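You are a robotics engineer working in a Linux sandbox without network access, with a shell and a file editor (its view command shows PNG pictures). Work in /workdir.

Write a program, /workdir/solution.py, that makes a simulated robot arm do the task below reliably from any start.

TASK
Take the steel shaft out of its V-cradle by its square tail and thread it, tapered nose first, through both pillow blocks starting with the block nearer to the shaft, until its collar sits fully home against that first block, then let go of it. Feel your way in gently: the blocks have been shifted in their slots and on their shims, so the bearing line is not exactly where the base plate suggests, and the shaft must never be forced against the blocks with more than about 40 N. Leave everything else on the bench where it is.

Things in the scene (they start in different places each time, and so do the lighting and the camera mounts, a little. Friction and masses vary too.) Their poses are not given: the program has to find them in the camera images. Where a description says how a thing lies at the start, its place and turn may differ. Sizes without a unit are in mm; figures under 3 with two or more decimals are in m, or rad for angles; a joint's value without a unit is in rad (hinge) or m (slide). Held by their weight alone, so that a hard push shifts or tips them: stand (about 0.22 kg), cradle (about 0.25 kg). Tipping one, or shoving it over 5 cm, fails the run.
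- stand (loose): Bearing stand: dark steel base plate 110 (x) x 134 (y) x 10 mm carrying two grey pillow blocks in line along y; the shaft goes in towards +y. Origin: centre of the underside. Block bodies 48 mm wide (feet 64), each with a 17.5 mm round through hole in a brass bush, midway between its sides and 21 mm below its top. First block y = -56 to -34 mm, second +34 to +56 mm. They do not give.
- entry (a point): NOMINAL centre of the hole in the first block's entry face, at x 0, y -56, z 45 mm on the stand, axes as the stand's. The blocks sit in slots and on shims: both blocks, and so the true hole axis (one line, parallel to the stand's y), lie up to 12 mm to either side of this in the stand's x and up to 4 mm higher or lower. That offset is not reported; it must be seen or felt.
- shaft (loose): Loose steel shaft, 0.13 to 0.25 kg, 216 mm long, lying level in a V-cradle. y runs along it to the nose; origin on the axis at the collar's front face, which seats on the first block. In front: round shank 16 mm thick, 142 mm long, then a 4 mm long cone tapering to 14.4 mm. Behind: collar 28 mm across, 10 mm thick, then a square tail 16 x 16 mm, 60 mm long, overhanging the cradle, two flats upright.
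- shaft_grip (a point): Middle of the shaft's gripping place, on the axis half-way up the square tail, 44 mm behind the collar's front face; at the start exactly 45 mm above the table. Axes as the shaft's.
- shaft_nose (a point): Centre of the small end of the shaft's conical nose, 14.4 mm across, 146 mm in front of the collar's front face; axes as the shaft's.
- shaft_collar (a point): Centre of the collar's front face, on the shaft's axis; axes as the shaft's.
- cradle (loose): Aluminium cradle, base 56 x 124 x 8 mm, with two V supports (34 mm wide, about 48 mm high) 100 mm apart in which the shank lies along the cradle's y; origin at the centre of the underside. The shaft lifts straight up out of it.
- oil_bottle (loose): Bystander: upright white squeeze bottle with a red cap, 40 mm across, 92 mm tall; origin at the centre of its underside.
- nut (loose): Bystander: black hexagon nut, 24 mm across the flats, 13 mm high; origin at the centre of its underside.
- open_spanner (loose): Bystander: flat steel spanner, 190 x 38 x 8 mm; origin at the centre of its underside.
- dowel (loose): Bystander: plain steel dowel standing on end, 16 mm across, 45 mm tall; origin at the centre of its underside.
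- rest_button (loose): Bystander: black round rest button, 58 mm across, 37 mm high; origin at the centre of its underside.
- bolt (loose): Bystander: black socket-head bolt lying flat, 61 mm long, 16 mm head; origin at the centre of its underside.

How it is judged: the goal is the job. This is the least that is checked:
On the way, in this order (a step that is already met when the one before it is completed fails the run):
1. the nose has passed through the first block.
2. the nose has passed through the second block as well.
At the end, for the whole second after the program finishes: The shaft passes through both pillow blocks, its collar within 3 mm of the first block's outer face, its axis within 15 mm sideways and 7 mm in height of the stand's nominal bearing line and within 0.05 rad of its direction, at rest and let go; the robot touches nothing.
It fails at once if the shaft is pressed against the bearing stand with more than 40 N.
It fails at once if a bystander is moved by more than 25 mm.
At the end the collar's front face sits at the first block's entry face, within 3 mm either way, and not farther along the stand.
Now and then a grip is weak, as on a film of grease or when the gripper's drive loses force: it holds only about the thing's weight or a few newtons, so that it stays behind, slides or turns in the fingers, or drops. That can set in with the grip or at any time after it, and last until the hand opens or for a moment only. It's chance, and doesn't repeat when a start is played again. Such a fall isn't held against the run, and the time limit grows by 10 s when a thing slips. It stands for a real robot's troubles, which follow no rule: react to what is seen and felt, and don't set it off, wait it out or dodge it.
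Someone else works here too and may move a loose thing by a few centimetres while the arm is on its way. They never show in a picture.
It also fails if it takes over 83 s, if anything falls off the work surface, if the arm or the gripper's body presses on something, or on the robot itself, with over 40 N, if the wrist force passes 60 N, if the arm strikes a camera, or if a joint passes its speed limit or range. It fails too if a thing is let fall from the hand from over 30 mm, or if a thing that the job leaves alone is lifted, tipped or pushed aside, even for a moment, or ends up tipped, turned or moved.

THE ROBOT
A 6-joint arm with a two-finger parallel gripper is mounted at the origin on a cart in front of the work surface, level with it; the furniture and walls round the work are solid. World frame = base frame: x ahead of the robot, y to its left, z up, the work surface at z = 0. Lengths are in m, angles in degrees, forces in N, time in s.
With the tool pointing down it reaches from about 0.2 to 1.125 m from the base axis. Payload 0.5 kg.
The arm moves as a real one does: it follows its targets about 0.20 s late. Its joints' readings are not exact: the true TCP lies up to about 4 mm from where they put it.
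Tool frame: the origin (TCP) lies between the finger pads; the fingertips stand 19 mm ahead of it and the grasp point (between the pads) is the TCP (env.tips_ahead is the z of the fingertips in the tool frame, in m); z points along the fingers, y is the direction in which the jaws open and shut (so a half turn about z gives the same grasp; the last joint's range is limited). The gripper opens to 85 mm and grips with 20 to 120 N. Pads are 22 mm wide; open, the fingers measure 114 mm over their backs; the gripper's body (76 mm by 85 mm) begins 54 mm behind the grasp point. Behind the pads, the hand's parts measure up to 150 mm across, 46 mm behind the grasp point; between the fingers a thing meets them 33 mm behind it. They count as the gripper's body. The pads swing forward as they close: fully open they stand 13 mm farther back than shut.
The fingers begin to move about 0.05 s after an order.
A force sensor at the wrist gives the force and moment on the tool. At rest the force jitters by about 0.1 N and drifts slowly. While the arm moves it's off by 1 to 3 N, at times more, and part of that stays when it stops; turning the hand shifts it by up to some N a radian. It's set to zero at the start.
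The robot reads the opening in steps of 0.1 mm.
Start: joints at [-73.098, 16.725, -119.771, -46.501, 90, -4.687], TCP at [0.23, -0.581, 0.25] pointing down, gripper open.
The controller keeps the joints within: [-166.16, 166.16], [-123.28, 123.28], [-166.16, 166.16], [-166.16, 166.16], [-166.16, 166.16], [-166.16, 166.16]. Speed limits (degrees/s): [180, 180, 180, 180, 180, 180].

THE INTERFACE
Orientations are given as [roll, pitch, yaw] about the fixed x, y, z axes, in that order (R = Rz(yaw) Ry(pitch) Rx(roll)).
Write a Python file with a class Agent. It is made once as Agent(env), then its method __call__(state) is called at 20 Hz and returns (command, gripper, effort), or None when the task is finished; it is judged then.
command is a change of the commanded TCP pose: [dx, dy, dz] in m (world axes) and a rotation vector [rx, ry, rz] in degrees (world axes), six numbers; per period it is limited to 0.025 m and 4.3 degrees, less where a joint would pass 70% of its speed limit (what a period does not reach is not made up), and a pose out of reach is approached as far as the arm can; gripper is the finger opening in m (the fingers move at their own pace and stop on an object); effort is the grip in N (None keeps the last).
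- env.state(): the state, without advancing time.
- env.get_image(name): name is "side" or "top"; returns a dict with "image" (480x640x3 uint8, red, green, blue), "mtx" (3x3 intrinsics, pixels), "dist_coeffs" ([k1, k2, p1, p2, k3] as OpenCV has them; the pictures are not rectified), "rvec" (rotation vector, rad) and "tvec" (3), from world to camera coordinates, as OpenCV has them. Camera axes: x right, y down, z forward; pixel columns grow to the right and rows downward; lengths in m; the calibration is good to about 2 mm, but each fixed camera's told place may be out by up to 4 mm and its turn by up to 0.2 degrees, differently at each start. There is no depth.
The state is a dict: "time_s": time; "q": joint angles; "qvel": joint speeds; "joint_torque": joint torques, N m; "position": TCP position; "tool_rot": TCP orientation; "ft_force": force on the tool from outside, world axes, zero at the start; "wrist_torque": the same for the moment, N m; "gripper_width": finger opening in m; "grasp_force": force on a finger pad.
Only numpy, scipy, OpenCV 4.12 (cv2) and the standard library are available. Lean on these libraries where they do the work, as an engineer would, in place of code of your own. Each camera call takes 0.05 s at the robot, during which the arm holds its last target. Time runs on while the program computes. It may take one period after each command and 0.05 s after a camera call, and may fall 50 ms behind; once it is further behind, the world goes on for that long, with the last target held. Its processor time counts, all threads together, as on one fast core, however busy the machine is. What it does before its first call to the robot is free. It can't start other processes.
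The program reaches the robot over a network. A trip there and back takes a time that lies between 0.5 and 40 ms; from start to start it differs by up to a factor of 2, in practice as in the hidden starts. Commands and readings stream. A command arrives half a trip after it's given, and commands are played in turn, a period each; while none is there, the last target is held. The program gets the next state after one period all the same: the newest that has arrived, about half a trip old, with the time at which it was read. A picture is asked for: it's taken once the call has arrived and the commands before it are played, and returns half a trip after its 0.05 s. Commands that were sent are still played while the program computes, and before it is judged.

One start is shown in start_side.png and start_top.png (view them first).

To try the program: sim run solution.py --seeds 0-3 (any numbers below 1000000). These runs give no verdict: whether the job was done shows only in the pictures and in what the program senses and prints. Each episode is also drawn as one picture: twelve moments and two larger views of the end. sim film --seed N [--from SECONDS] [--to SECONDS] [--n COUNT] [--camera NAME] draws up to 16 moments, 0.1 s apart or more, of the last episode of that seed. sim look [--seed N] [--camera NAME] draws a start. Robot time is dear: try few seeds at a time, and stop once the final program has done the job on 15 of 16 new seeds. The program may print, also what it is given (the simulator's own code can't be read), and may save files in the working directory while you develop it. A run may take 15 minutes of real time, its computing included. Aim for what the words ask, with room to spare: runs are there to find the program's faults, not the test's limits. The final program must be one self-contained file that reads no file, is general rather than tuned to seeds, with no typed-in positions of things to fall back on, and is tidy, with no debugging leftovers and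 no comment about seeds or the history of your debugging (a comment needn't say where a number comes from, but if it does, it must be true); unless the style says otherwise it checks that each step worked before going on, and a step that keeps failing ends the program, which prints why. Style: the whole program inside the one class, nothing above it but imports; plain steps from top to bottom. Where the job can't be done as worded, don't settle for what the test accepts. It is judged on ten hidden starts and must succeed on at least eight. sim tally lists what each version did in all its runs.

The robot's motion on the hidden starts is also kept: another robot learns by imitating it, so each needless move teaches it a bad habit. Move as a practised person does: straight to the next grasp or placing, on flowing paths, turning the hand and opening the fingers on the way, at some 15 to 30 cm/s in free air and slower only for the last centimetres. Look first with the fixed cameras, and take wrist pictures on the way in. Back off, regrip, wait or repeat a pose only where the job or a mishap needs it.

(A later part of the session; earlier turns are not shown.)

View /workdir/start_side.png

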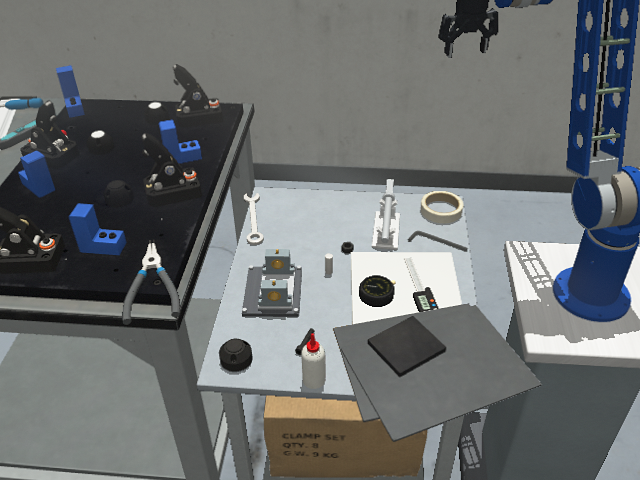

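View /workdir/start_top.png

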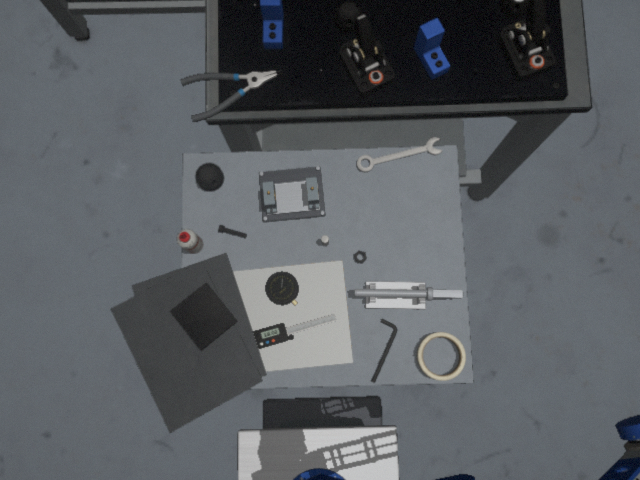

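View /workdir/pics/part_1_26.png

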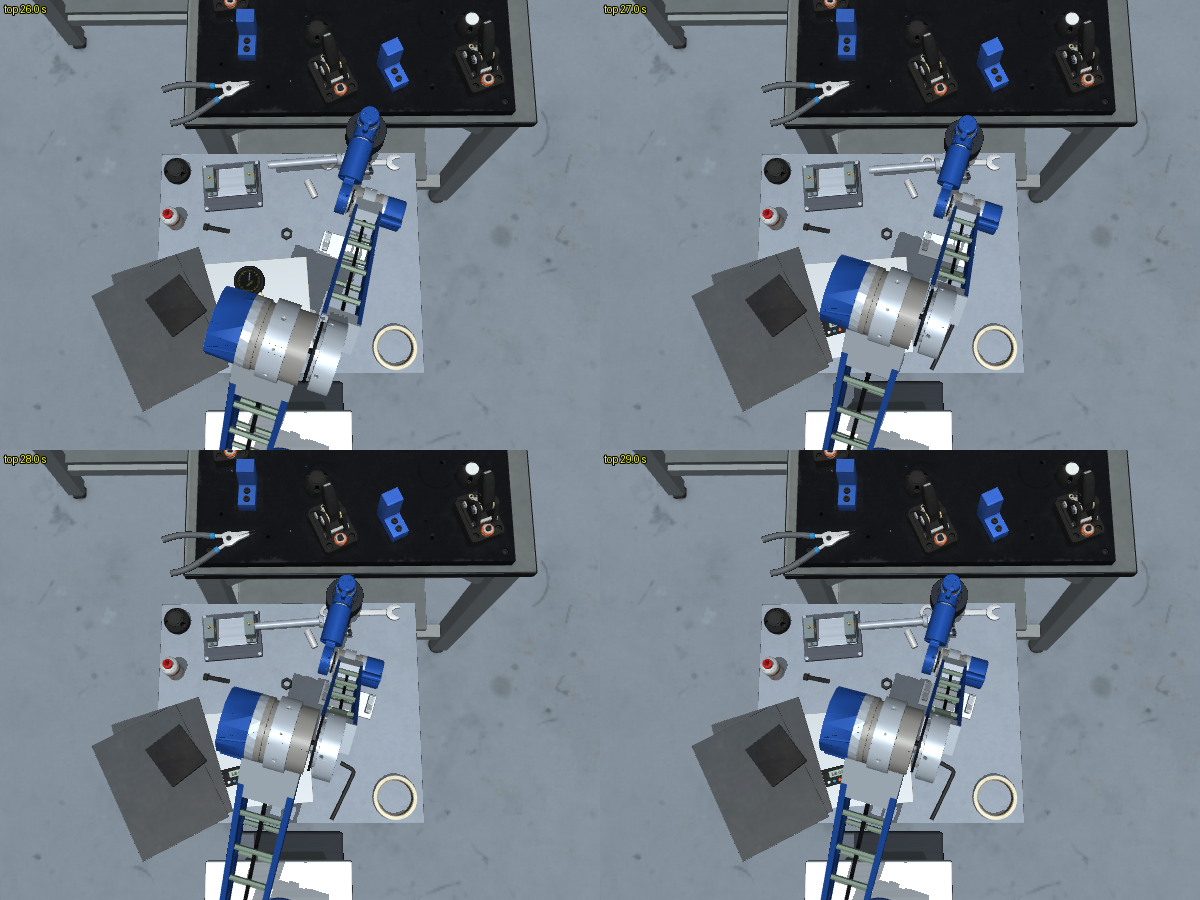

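```bash
cd /workdir && cat -n solution.py | sed -n '655,732p;900,940p'; sim tally | tail -30
```

```bash
cd /workdir && cat rplot.py; cat held4.py; ls -t logs | head -20; ls
```

```text
   655	        self.shaft = poses[scores.argmax()]
   656	        if scores.max() < 0.45:
   657	            self.lies = "loose"
   658	            raise self.Mishap("the shaft is not in the stand")
   659	        return (self.shaft[:3] - self.stand[:3]) @ bore[:, 1] + self.ENTRY + self.NOSE
   660	
   661	    # ------------------------------------------------------------------ edge models
   662	    # A model is a table of short edges: start (3), end (3), a point inside (3), kind, weight.
   663	    # It is returned as a function from pose to world points, with the kinds and weights.
   664	
   665	    def stand_edges(self, pose, view):
   666	        eye = (view["eye"] - pose[:3]) @ self.axes(pose[3])
   667	        edges = [self.line((s * 0.033, -0.027, -0.029), (s * 0.033, 0.027, -0.029), 5, (0, 0, -0.029), self.LIGHT, 0.5)
   668	                 for s in (-1, 1)]      # the shim between the blocks
   669	        for front, rear in self.BLOCKS[:, :, 1]:
   670	            top = (0, (front + rear) / 2, 0.021)
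   671	            for s, y in ((-1, front), (1, rear)):
   672	                edges.append(self.line((s * 0.024, front + 0.003, 0.021), (s * 0.024, rear - 0.003, 0.021), 2, top))
   673	                edges += [self.line((x * 0.006, y, 0.021), (x * 0.021, y, 0.021), 2, top) for x in (-1, 1)]
   674	                if s * eye[1] > 0.4 * np.linalg.norm(eye):
   675	                    edges.append(self.arc(y, 0.0128, 0, np.pi, 12, (0, y, 0), self.BRASS))
   676	                    edges += [self.line((x * 0.024, y, 0.018), (x * 0.024, y, -0.009), 3, (0, y, 0), weight=0.5)
   677	                              for x in (-1, 1)]
   678	        blocks = self.visible(np.vstack(edges), eye, self.BLOCKS)
   679	
   680	        base = np.array([pose[4], 0, -pose[2]])
   681	        eye, edges = eye - base, []
   682	        for s in (-1, 1):
   683	            # On the sides facing the camera the outline is the lower edge, which shadows can blur.
   684	            z, weight = (0, 0.4) if s * eye[0] > 0.055 else (0.01, 1)
   685	            edges.append(self.line((s * 0.055, -0.052, z), (s * 0.055, 0.052, z), 9, (0, 0, z), self.DARK, weight))
   686	            z, weight = (0, 0.4) if s * eye[1] > 0.067 else (0.01, 1)
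   687	            edges.append(self.line((-0.04, s * 0.067, z), (0.04, s * 0.067, z), 7, (0, 0, z), self.DARK, weight))
   688	            for screw in np.array([[s * 0.0493, y, 0.0135] for y in (-0.061, 0.061)]):
   689	                rim = 0.0045 * np.exp(1j * np.linspace(0, 2 * np.pi, 7))
   690	                edges.append(self.chain(screw + np.c_[rim.real, rim.imag, np.zeros(7)], screw, self.LIGHT, 1.5))
   691	        with_feet = self.BLOCKS + [[-0.01, -0.004, 0], [0.01, 0.004, 0]]
   692	        edges = np.vstack([blocks, self.visible(np.vstack(edges), eye, with_feet - base)])
   693	        points = edges[:, :9].reshape(-1, 3, 3)
   694	        on_plate = (np.arange(len(edges)) >= len(blocks))[:, None, None]
   695	        return (lambda p: (points + on_plate * np.array([p[4], 0, -p[2]])) @ self.axes(p[3]).T + p[:3],
   696	                edges[:, 9].astype(int), edges[:, 10])
   697	
   698	    def shaft_edges(self, pose, view, rough=False, tail=False, cradle=False):
   699	        """The shaft, with y measured from the collar's front face.
   700	
   701	        Shading hides the round shank's true outline. The rough model therefore looks for a
   702	        bright ridge that stops at the nose, and the exact one leans on the flat parts.
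   703	        """
   704	        Y, nose = self.Y, self.NOSE_SEEN - self.COLLAR
   705	        eye = (view["eye"] - pose[:3]) @ self.axes(*pose[3:]) - self.COLLAR * Y
   706	        facing = np.arctan2(eye[2], eye[0])
   707	        up, across = np.array([[np.cos(facing), 0, np.sin(facing)], [np.sin(facing), 0, -np.cos(facing)]])
   708	        edges = [self.arc(y, 0.014, facing, 1.2, 4, (0, y, 0), weight=1 if tail else 0.3) for y in (0, -0.01)]
   709	        for s in (-1, 1):
   710	            if rough:
   711	                flank = 0.0055 * s * across + 0.0058 * up
   712	                for start, end, pieces, weight in ((0.01, 0.094, 7, 1), (0.094, 0.142, 4, 2), (0.156, 0.18, 2, -2)):
   713	                    edges.append(self.line(flank + start * Y, flank + end * Y, pieces, 0.0058 * up, self.LIGHT, weight))
   714	            outline = 0.008 * s * across + 0.006 * Y, 0.008 * s * across + 0.14 * Y
   715	            if not rough:
   716	                edges.append(self.line(*outline, 5, 0 * Y, self.HUE, 0.25))
   717	            if tail:
   718	                edges.append(self.line(*outline, 10, 0 * Y, weight=0.7))
   719	                edges.append(self.line((s * 0.008, -0.014, 0.008), (s * 0.008, -0.067, 0.008), 5, (0, 0, 0.008),
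   720	                                       self.LIGHT if rough else self.ANY, 1.5))
   721	            if tail and rough:
   722	                edges.append(self.line((s * 0.008, -0.085, 0.008), (s * 0.008, -0.11, 0.008), 2, (0, 0, 0.008), weight=-3))
   723	            if cradle and rough:
   724	                edges.append(self.line((s * 0.028, 0.135, -0.037), (s * 0.028, 0.17, -0.037), 2, 0 * Y, weight=-3))
   725	            if cradle:
   726	                middle = (0, 0.0605, -0.037)
   727	                edges.append(self.line((s * 0.028, 0.002, -0.037), (s * 0.028, 0.119, -0.037), 10, middle, self.LIGHT))
   728	                edges += [self.line((s * 0.014, y, -0.037), (s * 0.026, y, -0.037), 1, middle, self.LIGHT, 2)
   729	                          for y in (-0.0015, 0.1225)]
   730	        if tail:
   731	            edges.append(self.line((-0.006, -0.07, 0.008), (0.006, -0.07, 0.008), 1, (0, 0, 0.008), weight=2))
   732	        if rough:
   900	                        moved = self.project(view, place(pose + nudge[:5]), nudge[5:]) - flat
   901	                        jacobian[:, column] = (moved[:, :2].mean(axis=1) * normals).sum(axis=1) / 1e-5
   902	                    blocks.append((jacobian, offsets, confidence, weight))
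   903	            jacobian, offsets, confidence, weight = map(np.concatenate, zip(*blocks))
   904	            now = np.concatenate([poses.ravel()] + [view["correction"] for view in views] * calibrate)
   905	            step = np.zeros(len(prior))
   906	            for scale in reach / np.array([1, 2, 2.5, 2.5]):
   907	                trust = weight * confidence / (1 + ((offsets - jacobian @ step) / scale) ** 2) ** 2 / 0.35 ** 2
   908	                step = np.linalg.solve(jacobian.T @ (trust[:, None] * jacobian) + stiffness,
   909	                                       jacobian.T @ (trust * offsets) + stiffness @ (prior - now))
   910	            poses += step[:count].reshape(-1, 5)
   911	            for view, change in zip(views, step[count:].reshape(-1, 6)):
   912	                view["correction"] += change
   913	        return poses, (weight * confidence) @ (abs(offsets - jacobian @ step) < 0.6) / weight.sum()
version 1, grab.py: 2 runs, on seeds 0-1; peak wrist force 0 N, highest fall 0 mm, largest shift of a thing to be left alone 6 mm
version 2, grab.py: 14 runs, on seeds 2-15; peak wrist force 0 N, highest fall 0 mm, largest shift of a thing to be left alone 6 mm
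version 3, exp.py: 1 runs, on seeds 0; peak wrist force 8 N, highest fall 0 mm, largest shift of a thing to be left alone 5 mm
version 4, exp.py: 6 runs, on seeds 1,8-11,14; peak wrist force 20 N, highest fall 0 mm, largest shift of a thing to be left alone 5 mm
version 5, dev.py: 4 runs, on seeds 20-23; peak wrist force 23 N, highest fall 0 mm, largest shift of a thing to be left alone 5 mm
version 6, dev.py: 8 runs, on seeds 23-30; peak wrist force 11 N, highest fall 0 mm, largest shift of a thing to be left alone 5 mm
version 7, dev.py: 2 runs, on seeds 23-24; peak wrist force 10 N, highest fall 2 mm, largest shift of a thing to be left alone 5 mm
version 8, dev.py: 2 runs, on seeds 25-26; peak wrist force 17 N, highest fall 0 mm, largest shift of a thing to be left alone 65 mm
version 9, dev.py: 1 runs, on seeds 27; peak wrist force 10 N, highest fall 0 mm, largest shift of a thing to be left alone 5 mm
version 10, dev.py: 1 runs, on seeds 29; peak wrist force 8 N, highest fall 0 mm, largest shift of a thing to be left alone 5 mm
version 11, dev.py: 1 runs, on seeds 30; peak wrist force 10 N, highest fall 0 mm, largest shift of a thing to be left alone 5 mm
version 12, dev.py: 2 runs, on seeds 25-26; peak wrist force 10 N, highest fall 3 mm, largest shift of a thing to be left alone 64 mm
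The program as it stands hasn't run.
```

```text
import sys,pickle,numpy as np
from plot import plot
log=pickle.load(open(sys.argv[1],'rb'))[0]
if len(sys.argv)>2: log=[l for l in log if float(sys.argv[2])<=l[1]['time_s']<=float(sys.argv[3])]
g=lambda k:np.array([l[1][k] for l in log]); t=g('time_s')
marks=[(t[i],log[i][0]) for i in range(len(log)) if i==0 or log[i][0]!=log[i-1][0]]
N=np.array([l[5] if l[5] is not None else [0,0,0] for l in log])*1e3; Ld=np.array([l[6] or (0,0) for l in log])
v=np.gradient(g('position'),t,axis=0)
plot(t,[('vel',np.c_[v,np.linalg.norm(v,axis=1)]),('F',g('ft_force').clip(-12,12)),('M',g('wrist_torque').clip(-.8,.8)),('nose xz',N[:,[0,2]].clip(-3,3)),('depth',N[:,1].clip(-60,200)),('load',Ld.clip(-.2,.5)),('width, force',np.c_[(g('gripper_width')*1e3).clip(0,20),g('grasp_force')/10])],marks,'p.png',H=170)
from held import *
ims=[]
for pat in sys.argv[1:]:
  for f,j,a,V in cases(pat):
    p0=a.held_pose(); k=a.nose(); sc=[]; a.nose_end_scores=lambda v,p,g=a.nose_end_scores:(lambda r:(sc.append((r.max(),(p[r.argmax()]-p0)*US)),r)[1])(g(v,p))
    a.measure_held_shaft(V); p=a.held_pose(); print(f,j,(a.nose()-k)*1e3,a.tr,sc,a.state['gripper_width'],a.in_hand[0]*1e3); N=p[:3]+.1*a.axes(*p[3:])[:,1]
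    ims.append(np.vstack([draw(a,V[1],[],N,48,4),draw(a,V[1],[(a.shaft_edges,p)],N,48,4),draw(a,V[0],[(a.shaft_edges,p)],N,48,4)]))
cv2.imwrite('z.png',np.hstack(ims))
r_553700500641.pkl
r_531107351041.pkl
r_291029366974.pkl
r_266605401295.pkl
r_240896132856.pkl
r_205586060401.pkl
r_197570547437.pkl
r_105193399164.pkl
r_102967345792.pkl
r_781340575007.pkl
r_781289057400.pkl
r_779419887353.pkl
r_777946743909.pkl
r_767946740287.pkl
r_767870320752.pkl
r_767679998576.pkl
r_764979934335.pkl
r_634018862274.pkl
r_632874152655.pkl
r_626065256935.pkl
cases.pkl
coarse.npy
data
dev.py
exp.py
exp2_body.py
exp_body.py
grab.py
harness.py
held.py
held2.py
held3.py
held4.py
logs
m_side.png
m_top.png
mk.sh
mont.py
off.py
off2.py
off3.py
off4.py
off5.py
off6.py
p.png
pics
plot.py
rplot.py
sheet.py
solution.py
start_side.png
start_top.png
t1.py
t2.py
t3.py
t4.py
t5.py
t6.py
t7.py
t8.py
t9.py
truth.py
util.py
vis.py
vis2.py
z.png
z0.png
z1.png
z2.png
```

```bash
cd /workdir && cat held.py; OMP_NUM_THREADS=1 python3 held4.py logs/r_553700500641.pkl 2>&1 | tail -20; python3 -c "
import cv2;z=cv2.imread('z.png');print(z.shape);cv2.imwrite('z.png',z[:,:384*4])"
```

```text
from off import *
from functools import partial
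def cases(pattern='logs/r_*'):
    for f in sorted(glob.glob(pattern),key=lambda f:__import__('os').path.getmtime(f)):
        log,pics,ps,ev=pickle.load(open(f,'rb'))
        for j,(_,n,d) in enumerate(ev):
            a=mk(pics[0][2],pics[1][2],d['state']); a.corrections={k:v.copy() for k,v in d['corrections'].items()}; a.first_views=a.pictures()
            a.env=Env(pics[n-2][2],pics[n-1][2],d['state'])
            for k in ('stand','in_hand','unseen_yaw'): setattr(a,k,d[k])
            a.doubt=a.FRESH_GRIP if d['doubt'][4]<.01 else a.DOUBTFUL_GRIP; a.slipped=d.get('slipped',d.get('swung'))
            yield f,j,a,a.pictures()
if __name__=='__main__':
    ims=[]
    for f,j,a,V in cases():
        if j: continue
        p0=a.held_pose(); k=a.nose(); a.measure_held_shaft(V); p=a.held_pose(); print(f,(a.nose()-k)*1e3,a.tr); N=p0[:3]+.185*a.axes(*p0[3:])[:,1]
        ims.append(np.vstack([draw(a,V[0],[],N,20,4),draw(a,V[1],[],N,20,4),draw(a,V[1],[(a.shaft_edges,p)],N,20,4)]))
    ims=ims[-24:]; ims+=[0*ims[0]]*(-len(ims)%12)
    cv2.imwrite('z.png',np.vstack([np.hstack(ims[i:i+12]) for i in range(0,len(ims),12)]))
logs/r_553700500641.pkl 0 [-0.84 -0.02 -1.86] [0.83, ('f', 0.73)] [(np.float64(0.7038678893091163), array([-0.82, -0.01,  0.  ,  0.  , -0.57]))] 0.012019 [-0.95  0.79 14.74]
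logs/r_553700500641.pkl 1 [-0.14 -0.08 -0.04] [0.83, ('f', 0.67)] [(np.float64(0.586047063455381), array([0., 0., 0., 0., 0.]))] 0.012019 [-0.87  0.9  14.67]
logs/r_553700500641.pkl 2 [-0.23  0.3   0.3 ] [0.83, ('f', 0.68)] [(np.float64(0.7863129887859961), array([-0.32, -0.03,  0.  ,  0.  ,  0.  ]))] 0.012019 [-1.17  1.14 14.74]
logs/r_553700500641.pkl 3 [0.25 0.09 0.15] [0.83, ('f', 0.64)] [(np.float64(0.5676152253317299), array([0.17, 0.01, 0.  , 0.  , 0.  ]))] 0.012019 [-1.27  0.86 14.77]
logs/r_553700500641.pkl 4 [-0.02  0.13  0.1 ] [0.82, ('f', 0.71)] [(np.float64(0.7971740488350735), array([-0.32, -0.03,  0.  ,  0.  ,  0.  ]))] 0.012019 [-1.4   0.84 14.78]
logs/r_553700500641.pkl 5 [0.15 0.14 0.17] [0.83, ('f', 0.64)] [(np.float64(0.5641149335048692), array([0.17, 0.01, 0.  , 0.  , 0.  ]))] 0.012019 [-1.54  0.76 14.93]
logs/r_553700500641.pkl 6 [ 0.14  0.01 -0.17] [0.8, ('f', 0.67)] [(np.float64(0.6614388969435504), array([0., 0., 0., 0., 0.]))] 0.012019 [-1.55  0.58 15.08]
logs/r_553700500641.pkl 7 [ 0.02 -0.07 -0.28] [0.86, ('f', 0.62)] [(np.float64(0.47954656851621147), array([0.17, 0.01, 0.  , 0.  , 0.  ]))] 0.012019 [-1.49  0.59 15.12]
logs/r_553700500641.pkl 8 [-0.2   0.06  0.1 ] [0.82, ('f', 0.64)] [(np.float64(0.6256227633711258), array([-1.02, -0.09,  0.  ,  0.  ,  0.  ]))] 0.012019 [-1.54  0.78 15.35]
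logs/r_553700500641.pkl 9 [ 0.12 -0.03 -0.08] [0.84, ('f', 0.6)] [(np.float64(0.481302526448103), array([0., 0., 0., 0., 0.]))] 0.012019 [-1.52  0.71 15.38]
logs/r_553700500641.pkl 10 [-0.38 -0.05  0.03] [0.81, ('f', 0.63)] [(np.float64(0.6429955166934105), array([-1.02, -0.09,  0.  ,  0.  ,  0.  ]))] 0.012019 [-1.47  1.05 15.55]
logs/r_553700500641.pkl 11 [ 0.42 -0.11 -0.33] [0.85, ('f', 0.62)] [(np.float64(0.5086634194194667), array([0.17, 0.01, 0.  , 0.  , 0.  ]))] 0.012019 [-1.36  0.67 15.53]
(1152, 4608, 3)
```

View /workdir/z.png

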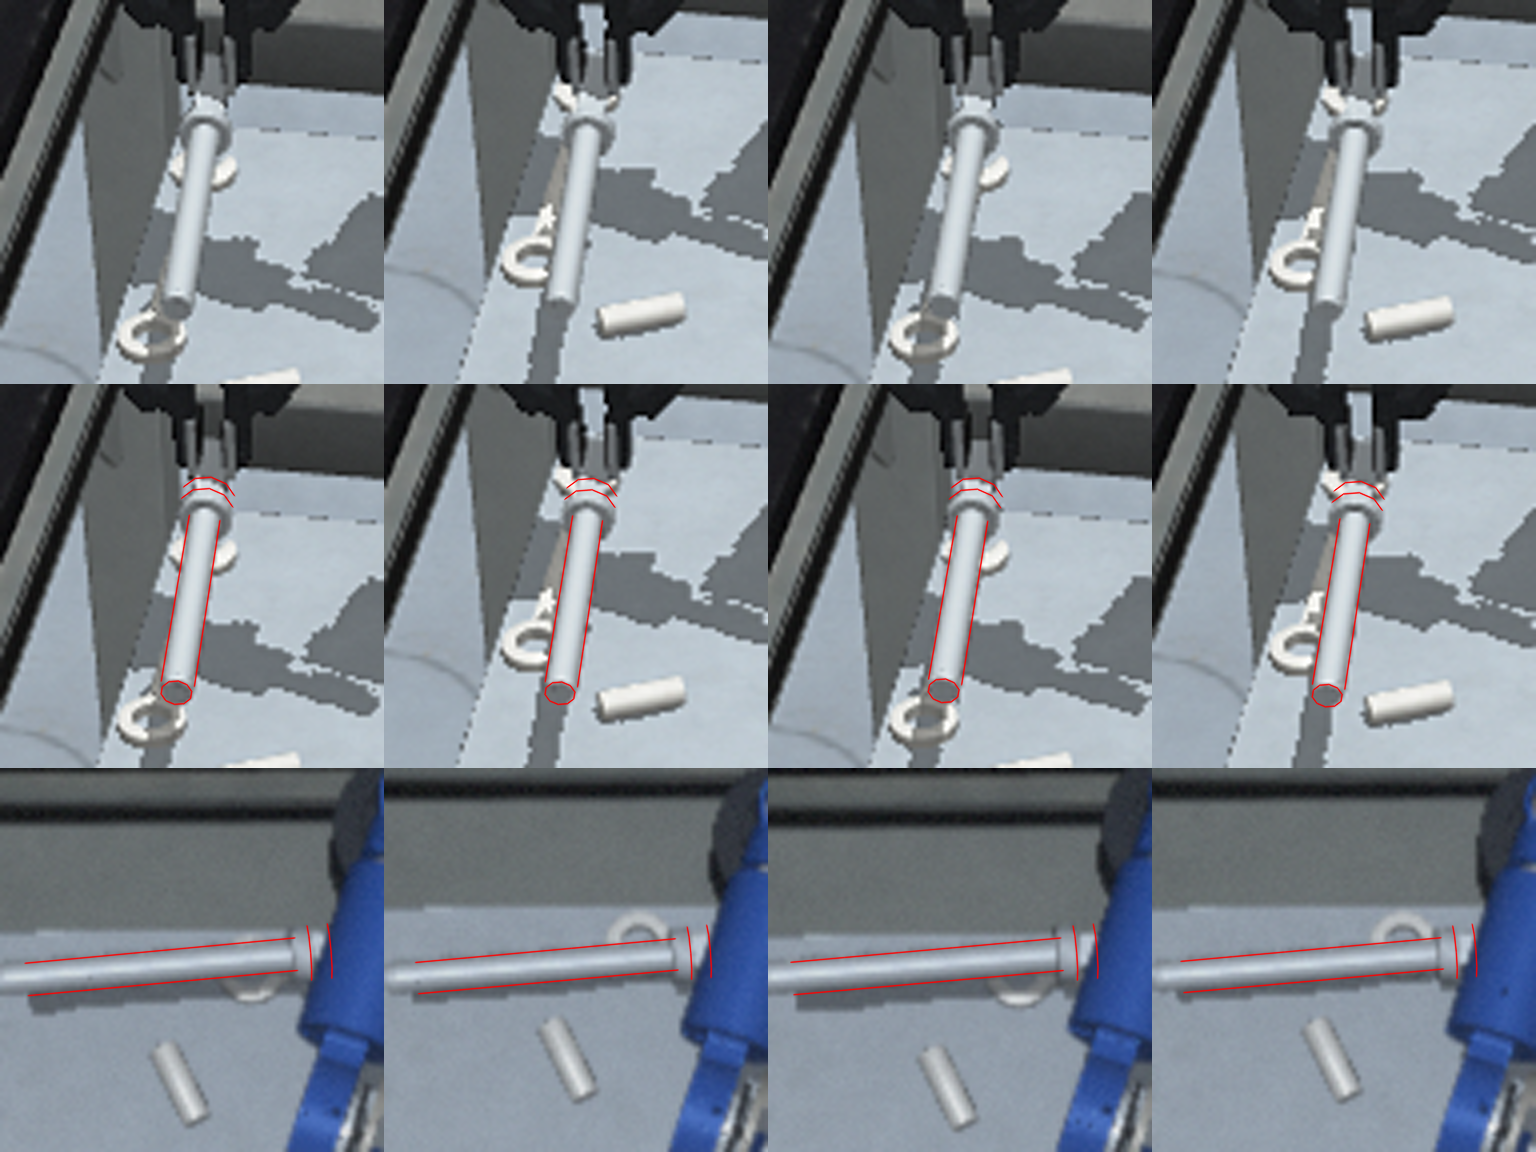

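```bash
cd /workdir && cat off.py; cat > t10.py <<'E'
from held import *
for f,j,a,V in cases():
    p0=a.held_pose()
    out=[]
    for vs in (V[:1],V):
        guesses = [p0 - [0, 0, 0, 0, d] for d in (np.arange(-0.15, 0.5, 0.03) if a.slipped else [0])]
        s,r=a.search(vs,partial(a.shaft_edges,rough=True),guesses,0.016)[0]
        out.append((round(s,2),((r-p0)[:3]@a.axes(p0[3]))[:2]*1e3,round(np.degrees(r[4]-p0[4]),1)))
    print(f[-16:],j,a.slipped,*out)
E
OMP_NUM_THREADS=1 python3 t10.py 2>&1 | sed 's/array//g;s/np.float64//g'
```

```text
from util import *
import time,sys,glob
from solution import Agent
from vis2 import draw
np.set_printoptions(suppress=True,linewidth=200,precision=2)
class Env:
    def __init__(s,top,side,st): s.c={'top':top,'side':side}; s.st=st
    def get_image(s,n): return s.c[n]
    def state(s): return s.st
class A(Agent):
    verbose=False
    def search(s,*a,**k):
        r=super().search(*a,**k); s.tr.append(round(r[0][0],2)); return r
    def fit(s,*a,**k):
        r=super().fit(*a,**k); s.tr.append(('f',round(float(r[1]),2))); return r
def mk(top,side,st): a=A(Env(top,side,st)); a.tr=[]; return a
U=np.array([1e3,1e3,1e3,57.3,1e3]); US=np.array([1e3,1e3,1e3,57.3,57.3])
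if __name__=='__main__':
    for k in range(16):
        d=load(k); a=mk(d['top'],d['side'],d['state']); t=time.process_time(); a.survey(); t=time.process_time()-t
        t2=time.process_time(); m=a.shaft_has_moved(); t2=time.process_time()-t2
        print(k,round(t,2),a.stand*U,a.shaft*US,a.tr,m,round(t2,3))
626065256935.pkl 0 False (0.79, ([-2.12, -1.88]), (0.0)) (0.79, ([-0.12, -2.  ]), (0.0))
632874152655.pkl 0 False (0.63, ([-16.11,  11.51]), (0.0)) (0.61, ([0., 0.]), (0.0))
634018862274.pkl 0 False (0.58, ([-2.04, -3.98]), (0.0)) (0.66, ([-0.08, -8.  ]), (0.0))
634018862274.pkl 1 True (0.71, ([-2.05, -5.98]), (5.2)) (0.79, ([-0.07, -8.  ]), (0.0))
634018862274.pkl 2 False (0.66, ([ -0.3, -10. ]), (0.0)) (0.65, ([ -0.3, -10. ]), (0.0))
764979934335.pkl 0 False (0.87, ([0., 0.]), (0.0)) (0.7, ([1.98, 0.31]), (0.0))
767679998576.pkl 0 False (0.84, ([-2.33, -3.82]), (0.0)) (0.84, ([-1.82,  2.16]), (0.0))
767870320752.pkl 0 False (0.74, ([-2.01, -1.99]), (0.0)) (0.83, ([-2.  ,  0.01]), (0.0))
767946740287.pkl 0 False (0.83, ([2.  , 0.11]), (0.0)) (0.8, ([0., 0.]), (0.0))
777946743909.pkl 0 False (0.79, ([0., 0.]), (0.0)) (0.83, ([0., 0.]), (0.0))
781289057400.pkl 0 False (0.64, ([-0.08, -2.  ]), (0.0)) (0.42, ([ 0.61, 15.99]), (0.0))
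781340575007.pkl 0 False (0.84, ([-1.81, -2.18]), (0.0)) (0.86, ([0., 0.]), (0.0))
102967345792.pkl 0 False (0.88, ([1.98, 0.31]), (0.0)) (0.74, ([1.98, 0.31]), (0.0))
105193399164.pkl 0 False (0.75, ([0., 0.]), (0.0)) (0.83, ([-2.  ,  0.01]), (0.0))
197570547437.pkl 0 True (0.86, ([0., 0.]), (-15.5)) (0.85, ([0., 0.]), (-15.5))
197570547437.pkl 1 False (0.79, ([2.  , 0.11]), (0.0)) (0.78, ([2.  , 0.11]), (0.0))
197570547437.pkl 2 False (0.81, ([ 2.11, -1.89]), (0.0)) (0.78, ([2.  , 0.11]), (0.0))
205586060401.pkl 0 False (0.79, ([-0.34, -3.99]), (0.0)) (0.76, ([ -1.19, -13.95]), (0.0))
205586060401.pkl 1 False (0.81, ([-2.16, -1.82]), (0.0)) (0.85, ([0., 0.]), (0.0))
240896132856.pkl 0 False (0.33, ([-13.82,  -3.  ]), (0.0)) (0.25, ([-10.83,  11.25]), (0.0))
240896132856.pkl 1 False (0.76, ([ 0.15, -1.99]), (0.0)) (0.81, ([1.99, 0.15]), (0.0))
266605401295.pkl 0 False (0.84, ([-1.99, -0.19]), (0.0)) (0.87, ([0., 0.]), (0.0))
291029366974.pkl 0 False (0.64, ([-0.08, -2.  ]), (0.0)) (0.42, ([ 0.61, 15.99]), (0.0))
531107351041.pkl 0 True (0.81, ([0., 0.]), (3.4)) (0.83, ([ 2.1 , -1.89]), (0.0))
531107351041.pkl 1 False (0.81, ([ 4.31, -5.78]), (0.0)) (0.76, ([2.  , 0.11]), (0.0))
553700500641.pkl 0 True (0.79, ([-5.3 ,  8.48]), (5.2)) (0.83, ([-1.82,  2.16]), (0.0))
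553700500641.pkl 1 False (0.79, ([0.69, 7.97]), (0.0)) (0.83, ([0., 0.]), (0.0))
553700500641.pkl 2 True (0.83, ([-3.3 ,  8.31]), (5.2)) (0.83, ([0.68, 7.97]), (1.7))
553700500641.pkl 3 False (0.8, ([0.51, 5.98]), (0.0)) (0.83, ([0.17, 1.99]), (0.0))
553700500641.pkl 4 True (0.83, ([-5.3 ,  8.48]), (6.9)) (0.82, ([0.68, 7.97]), (1.7))
553700500641.pkl 5 False (0.82, ([0.51, 5.98]), (0.0)) (0.83, ([0.17, 1.99]), (0.0))
553700500641.pkl 6 True (0.81, ([-5.3 ,  8.48]), (6.9)) (0.8, ([0., 0.]), (0.0))
553700500641.pkl 7 False (0.79, ([0.67, 7.97]), (0.0)) (0.86, ([0.17, 1.99]), (0.0))
553700500641.pkl 8 True (0.83, ([-5.3 ,  8.48]), (6.9)) (0.82, ([  0.98, -12.13]), (-3.4))
553700500641.pkl 9 False (0.82, ([0.51, 5.98]), (0.0)) (0.84, ([0., 0.]), (0.0))
553700500641.pkl 10 True (0.82, ([-3.31,  8.31]), (5.2)) (0.81, ([  0.98, -12.13]), (-3.4))
553700500641.pkl 11 False (0.81, ([0.51, 5.98]), (0.0)) (0.85, ([0.17, 1.99]), (0.0))
```

```bash
cd /workdir && cat > t11.py <<'E'
from held import *
log,pics,ps,ev=pickle.load(open(sys.argv[1],'rb'))
for i,p in enumerate(pics): print(i,p[0],p[1],round(p[3],2))
prev=None
for l in log:
    if l[0]!=prev: print(round(l[1]['time_s'],2),l[0],np.round(np.array(l[1]['position'])*1e3),round(l[1]['gripper_width']*1e3,2)); prev=l[0]
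E
OMP_NUM_THREADS=1 python3 t11.py logs/r_553700500641.pkl | head -70; sed -n 1,200p vis2.py | grep -n -A22 "def draw"
```

```text
0 survey top 0.0
1 survey side 0.0
2 reach side 2.6
3 recover top 9.96
4 recover side 9.96
5 recover top 19.28
6 recover side 19.28
7 line_up top 25.52
8 line_up side 25.52
9 line_up top 26.79
10 line_up side 26.79
11 line_up top 30.28
12 line_up side 30.28
13 line_up top 31.56
14 line_up side 31.56
15 line_up top 35.08
16 line_up side 35.08
17 line_up top 36.35
18 line_up side 36.35
19 line_up top 39.89
20 line_up side 39.89
21 line_up top 41.16
22 line_up side 41.16
23 line_up top 44.71
24 line_up side 44.71
25 line_up top 45.98
26 line_up side 45.98
27 line_up top 49.52
28 line_up side 49.52
29 line_up top 50.78
30 line_up side 50.78
0.0 reach [ 230. -580.  249.] 85.44
3.36 grasp [ 474. -257.   55.] 46.05
4.11 line_up [ 474. -256.   47.] 13.8
5.31 recover [ 598. -232.   93.] 16.06
5.61 recover/put_down [ 648. -215.   89.] 13.57
7.41 recover/let_go [ 656. -234.   27.] 13.57
8.61 recover [ 657. -271.  123.] 46.05
9.96 reach [ 531. -365.  201.] 46.05
13.88 grasp [ 654. -241.   30.] 46.05
14.63 line_up [ 654. -242.   27.] 12.02
14.93 recover [ 653. -241.   28.] 14.99
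15.23 recover/put_down [ 654. -241.   59.] 11.78
16.78 recover/let_go [ 656. -252.   29.] 11.78
17.98 recover [ 656. -290.  123.] 46.05
19.28 reach [ 530. -378.  201.] 46.05
23.18 grasp [ 654. -252.   29.] 46.05
23.93 line_up [ 654. -252.   28.] 12.02
26.79 approach [ 685. -180.   97.] 12.02
27.63 thread/feed [ 683. -165.   61.] 12.02
27.98 recover [ 683. -145.   58.] 12.02
28.28 recover/withdraw [ 682. -145.   58.] 12.02
29.03 line_up [ 683. -154.   59.] 12.02
31.56 approach [ 686. -181.   98.] 12.02
32.38 thread/feed [ 683. -166.   61.] 12.02
32.78 recover [ 682. -145.   58.] 12.02
33.08 recover/withdraw [ 682. -145.   58.] 12.02
33.83 line_up [ 683. -154.   59.] 12.02
36.35 approach [ 685. -181.   98.] 12.02
37.19 thread/feed [ 682. -166.   61.] 12.02
37.59 recover [ 681. -145.   58.] 12.02
37.89 recover/withdraw [ 681. -145.   58.] 12.02
38.64 line_up [ 682. -155.   59.] 12.02
41.16 approach [ 684. -182.   98.] 12.02
42.01 thread/feed [ 681. -166.   62.] 12.02
42.41 recover [ 681. -145.   58.] 12.02
42.71 recover/withdraw [ 681. -145.   58.] 12.02
43.46 line_up [ 682. -154.   59.] 12.02
45.98 approach [ 684. -182.   98.] 12.02
46.82 thread/feed [ 681. -166.   62.] 12.02
146:def draw(s,c,parts,P,h=50,z=8):
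147-    u,v=np.round(s.project(c,np.array(P))).astype(int)
148-    im=cv2.resize(np.pad(c['image'],((h,h),(h,h),(0,0)))[v:v+2*h,u:u+2*h,::-1],None,fx=z,fy=z,interpolation=cv2.INTER_CUBIC)
149-    for e,p in parts:
150-        uv=(s.project(c,e(p,c)[0](p))-[u-h,v-h]+.5)*z-.5
151-        for a,b,_ in uv: cv2.line(im,tuple(np.rint(a*16).astype(int)),tuple(np.rint(b*16).astype(int)),(0,0,255),1,cv2.LINE_AA,4)
152-    return im
```

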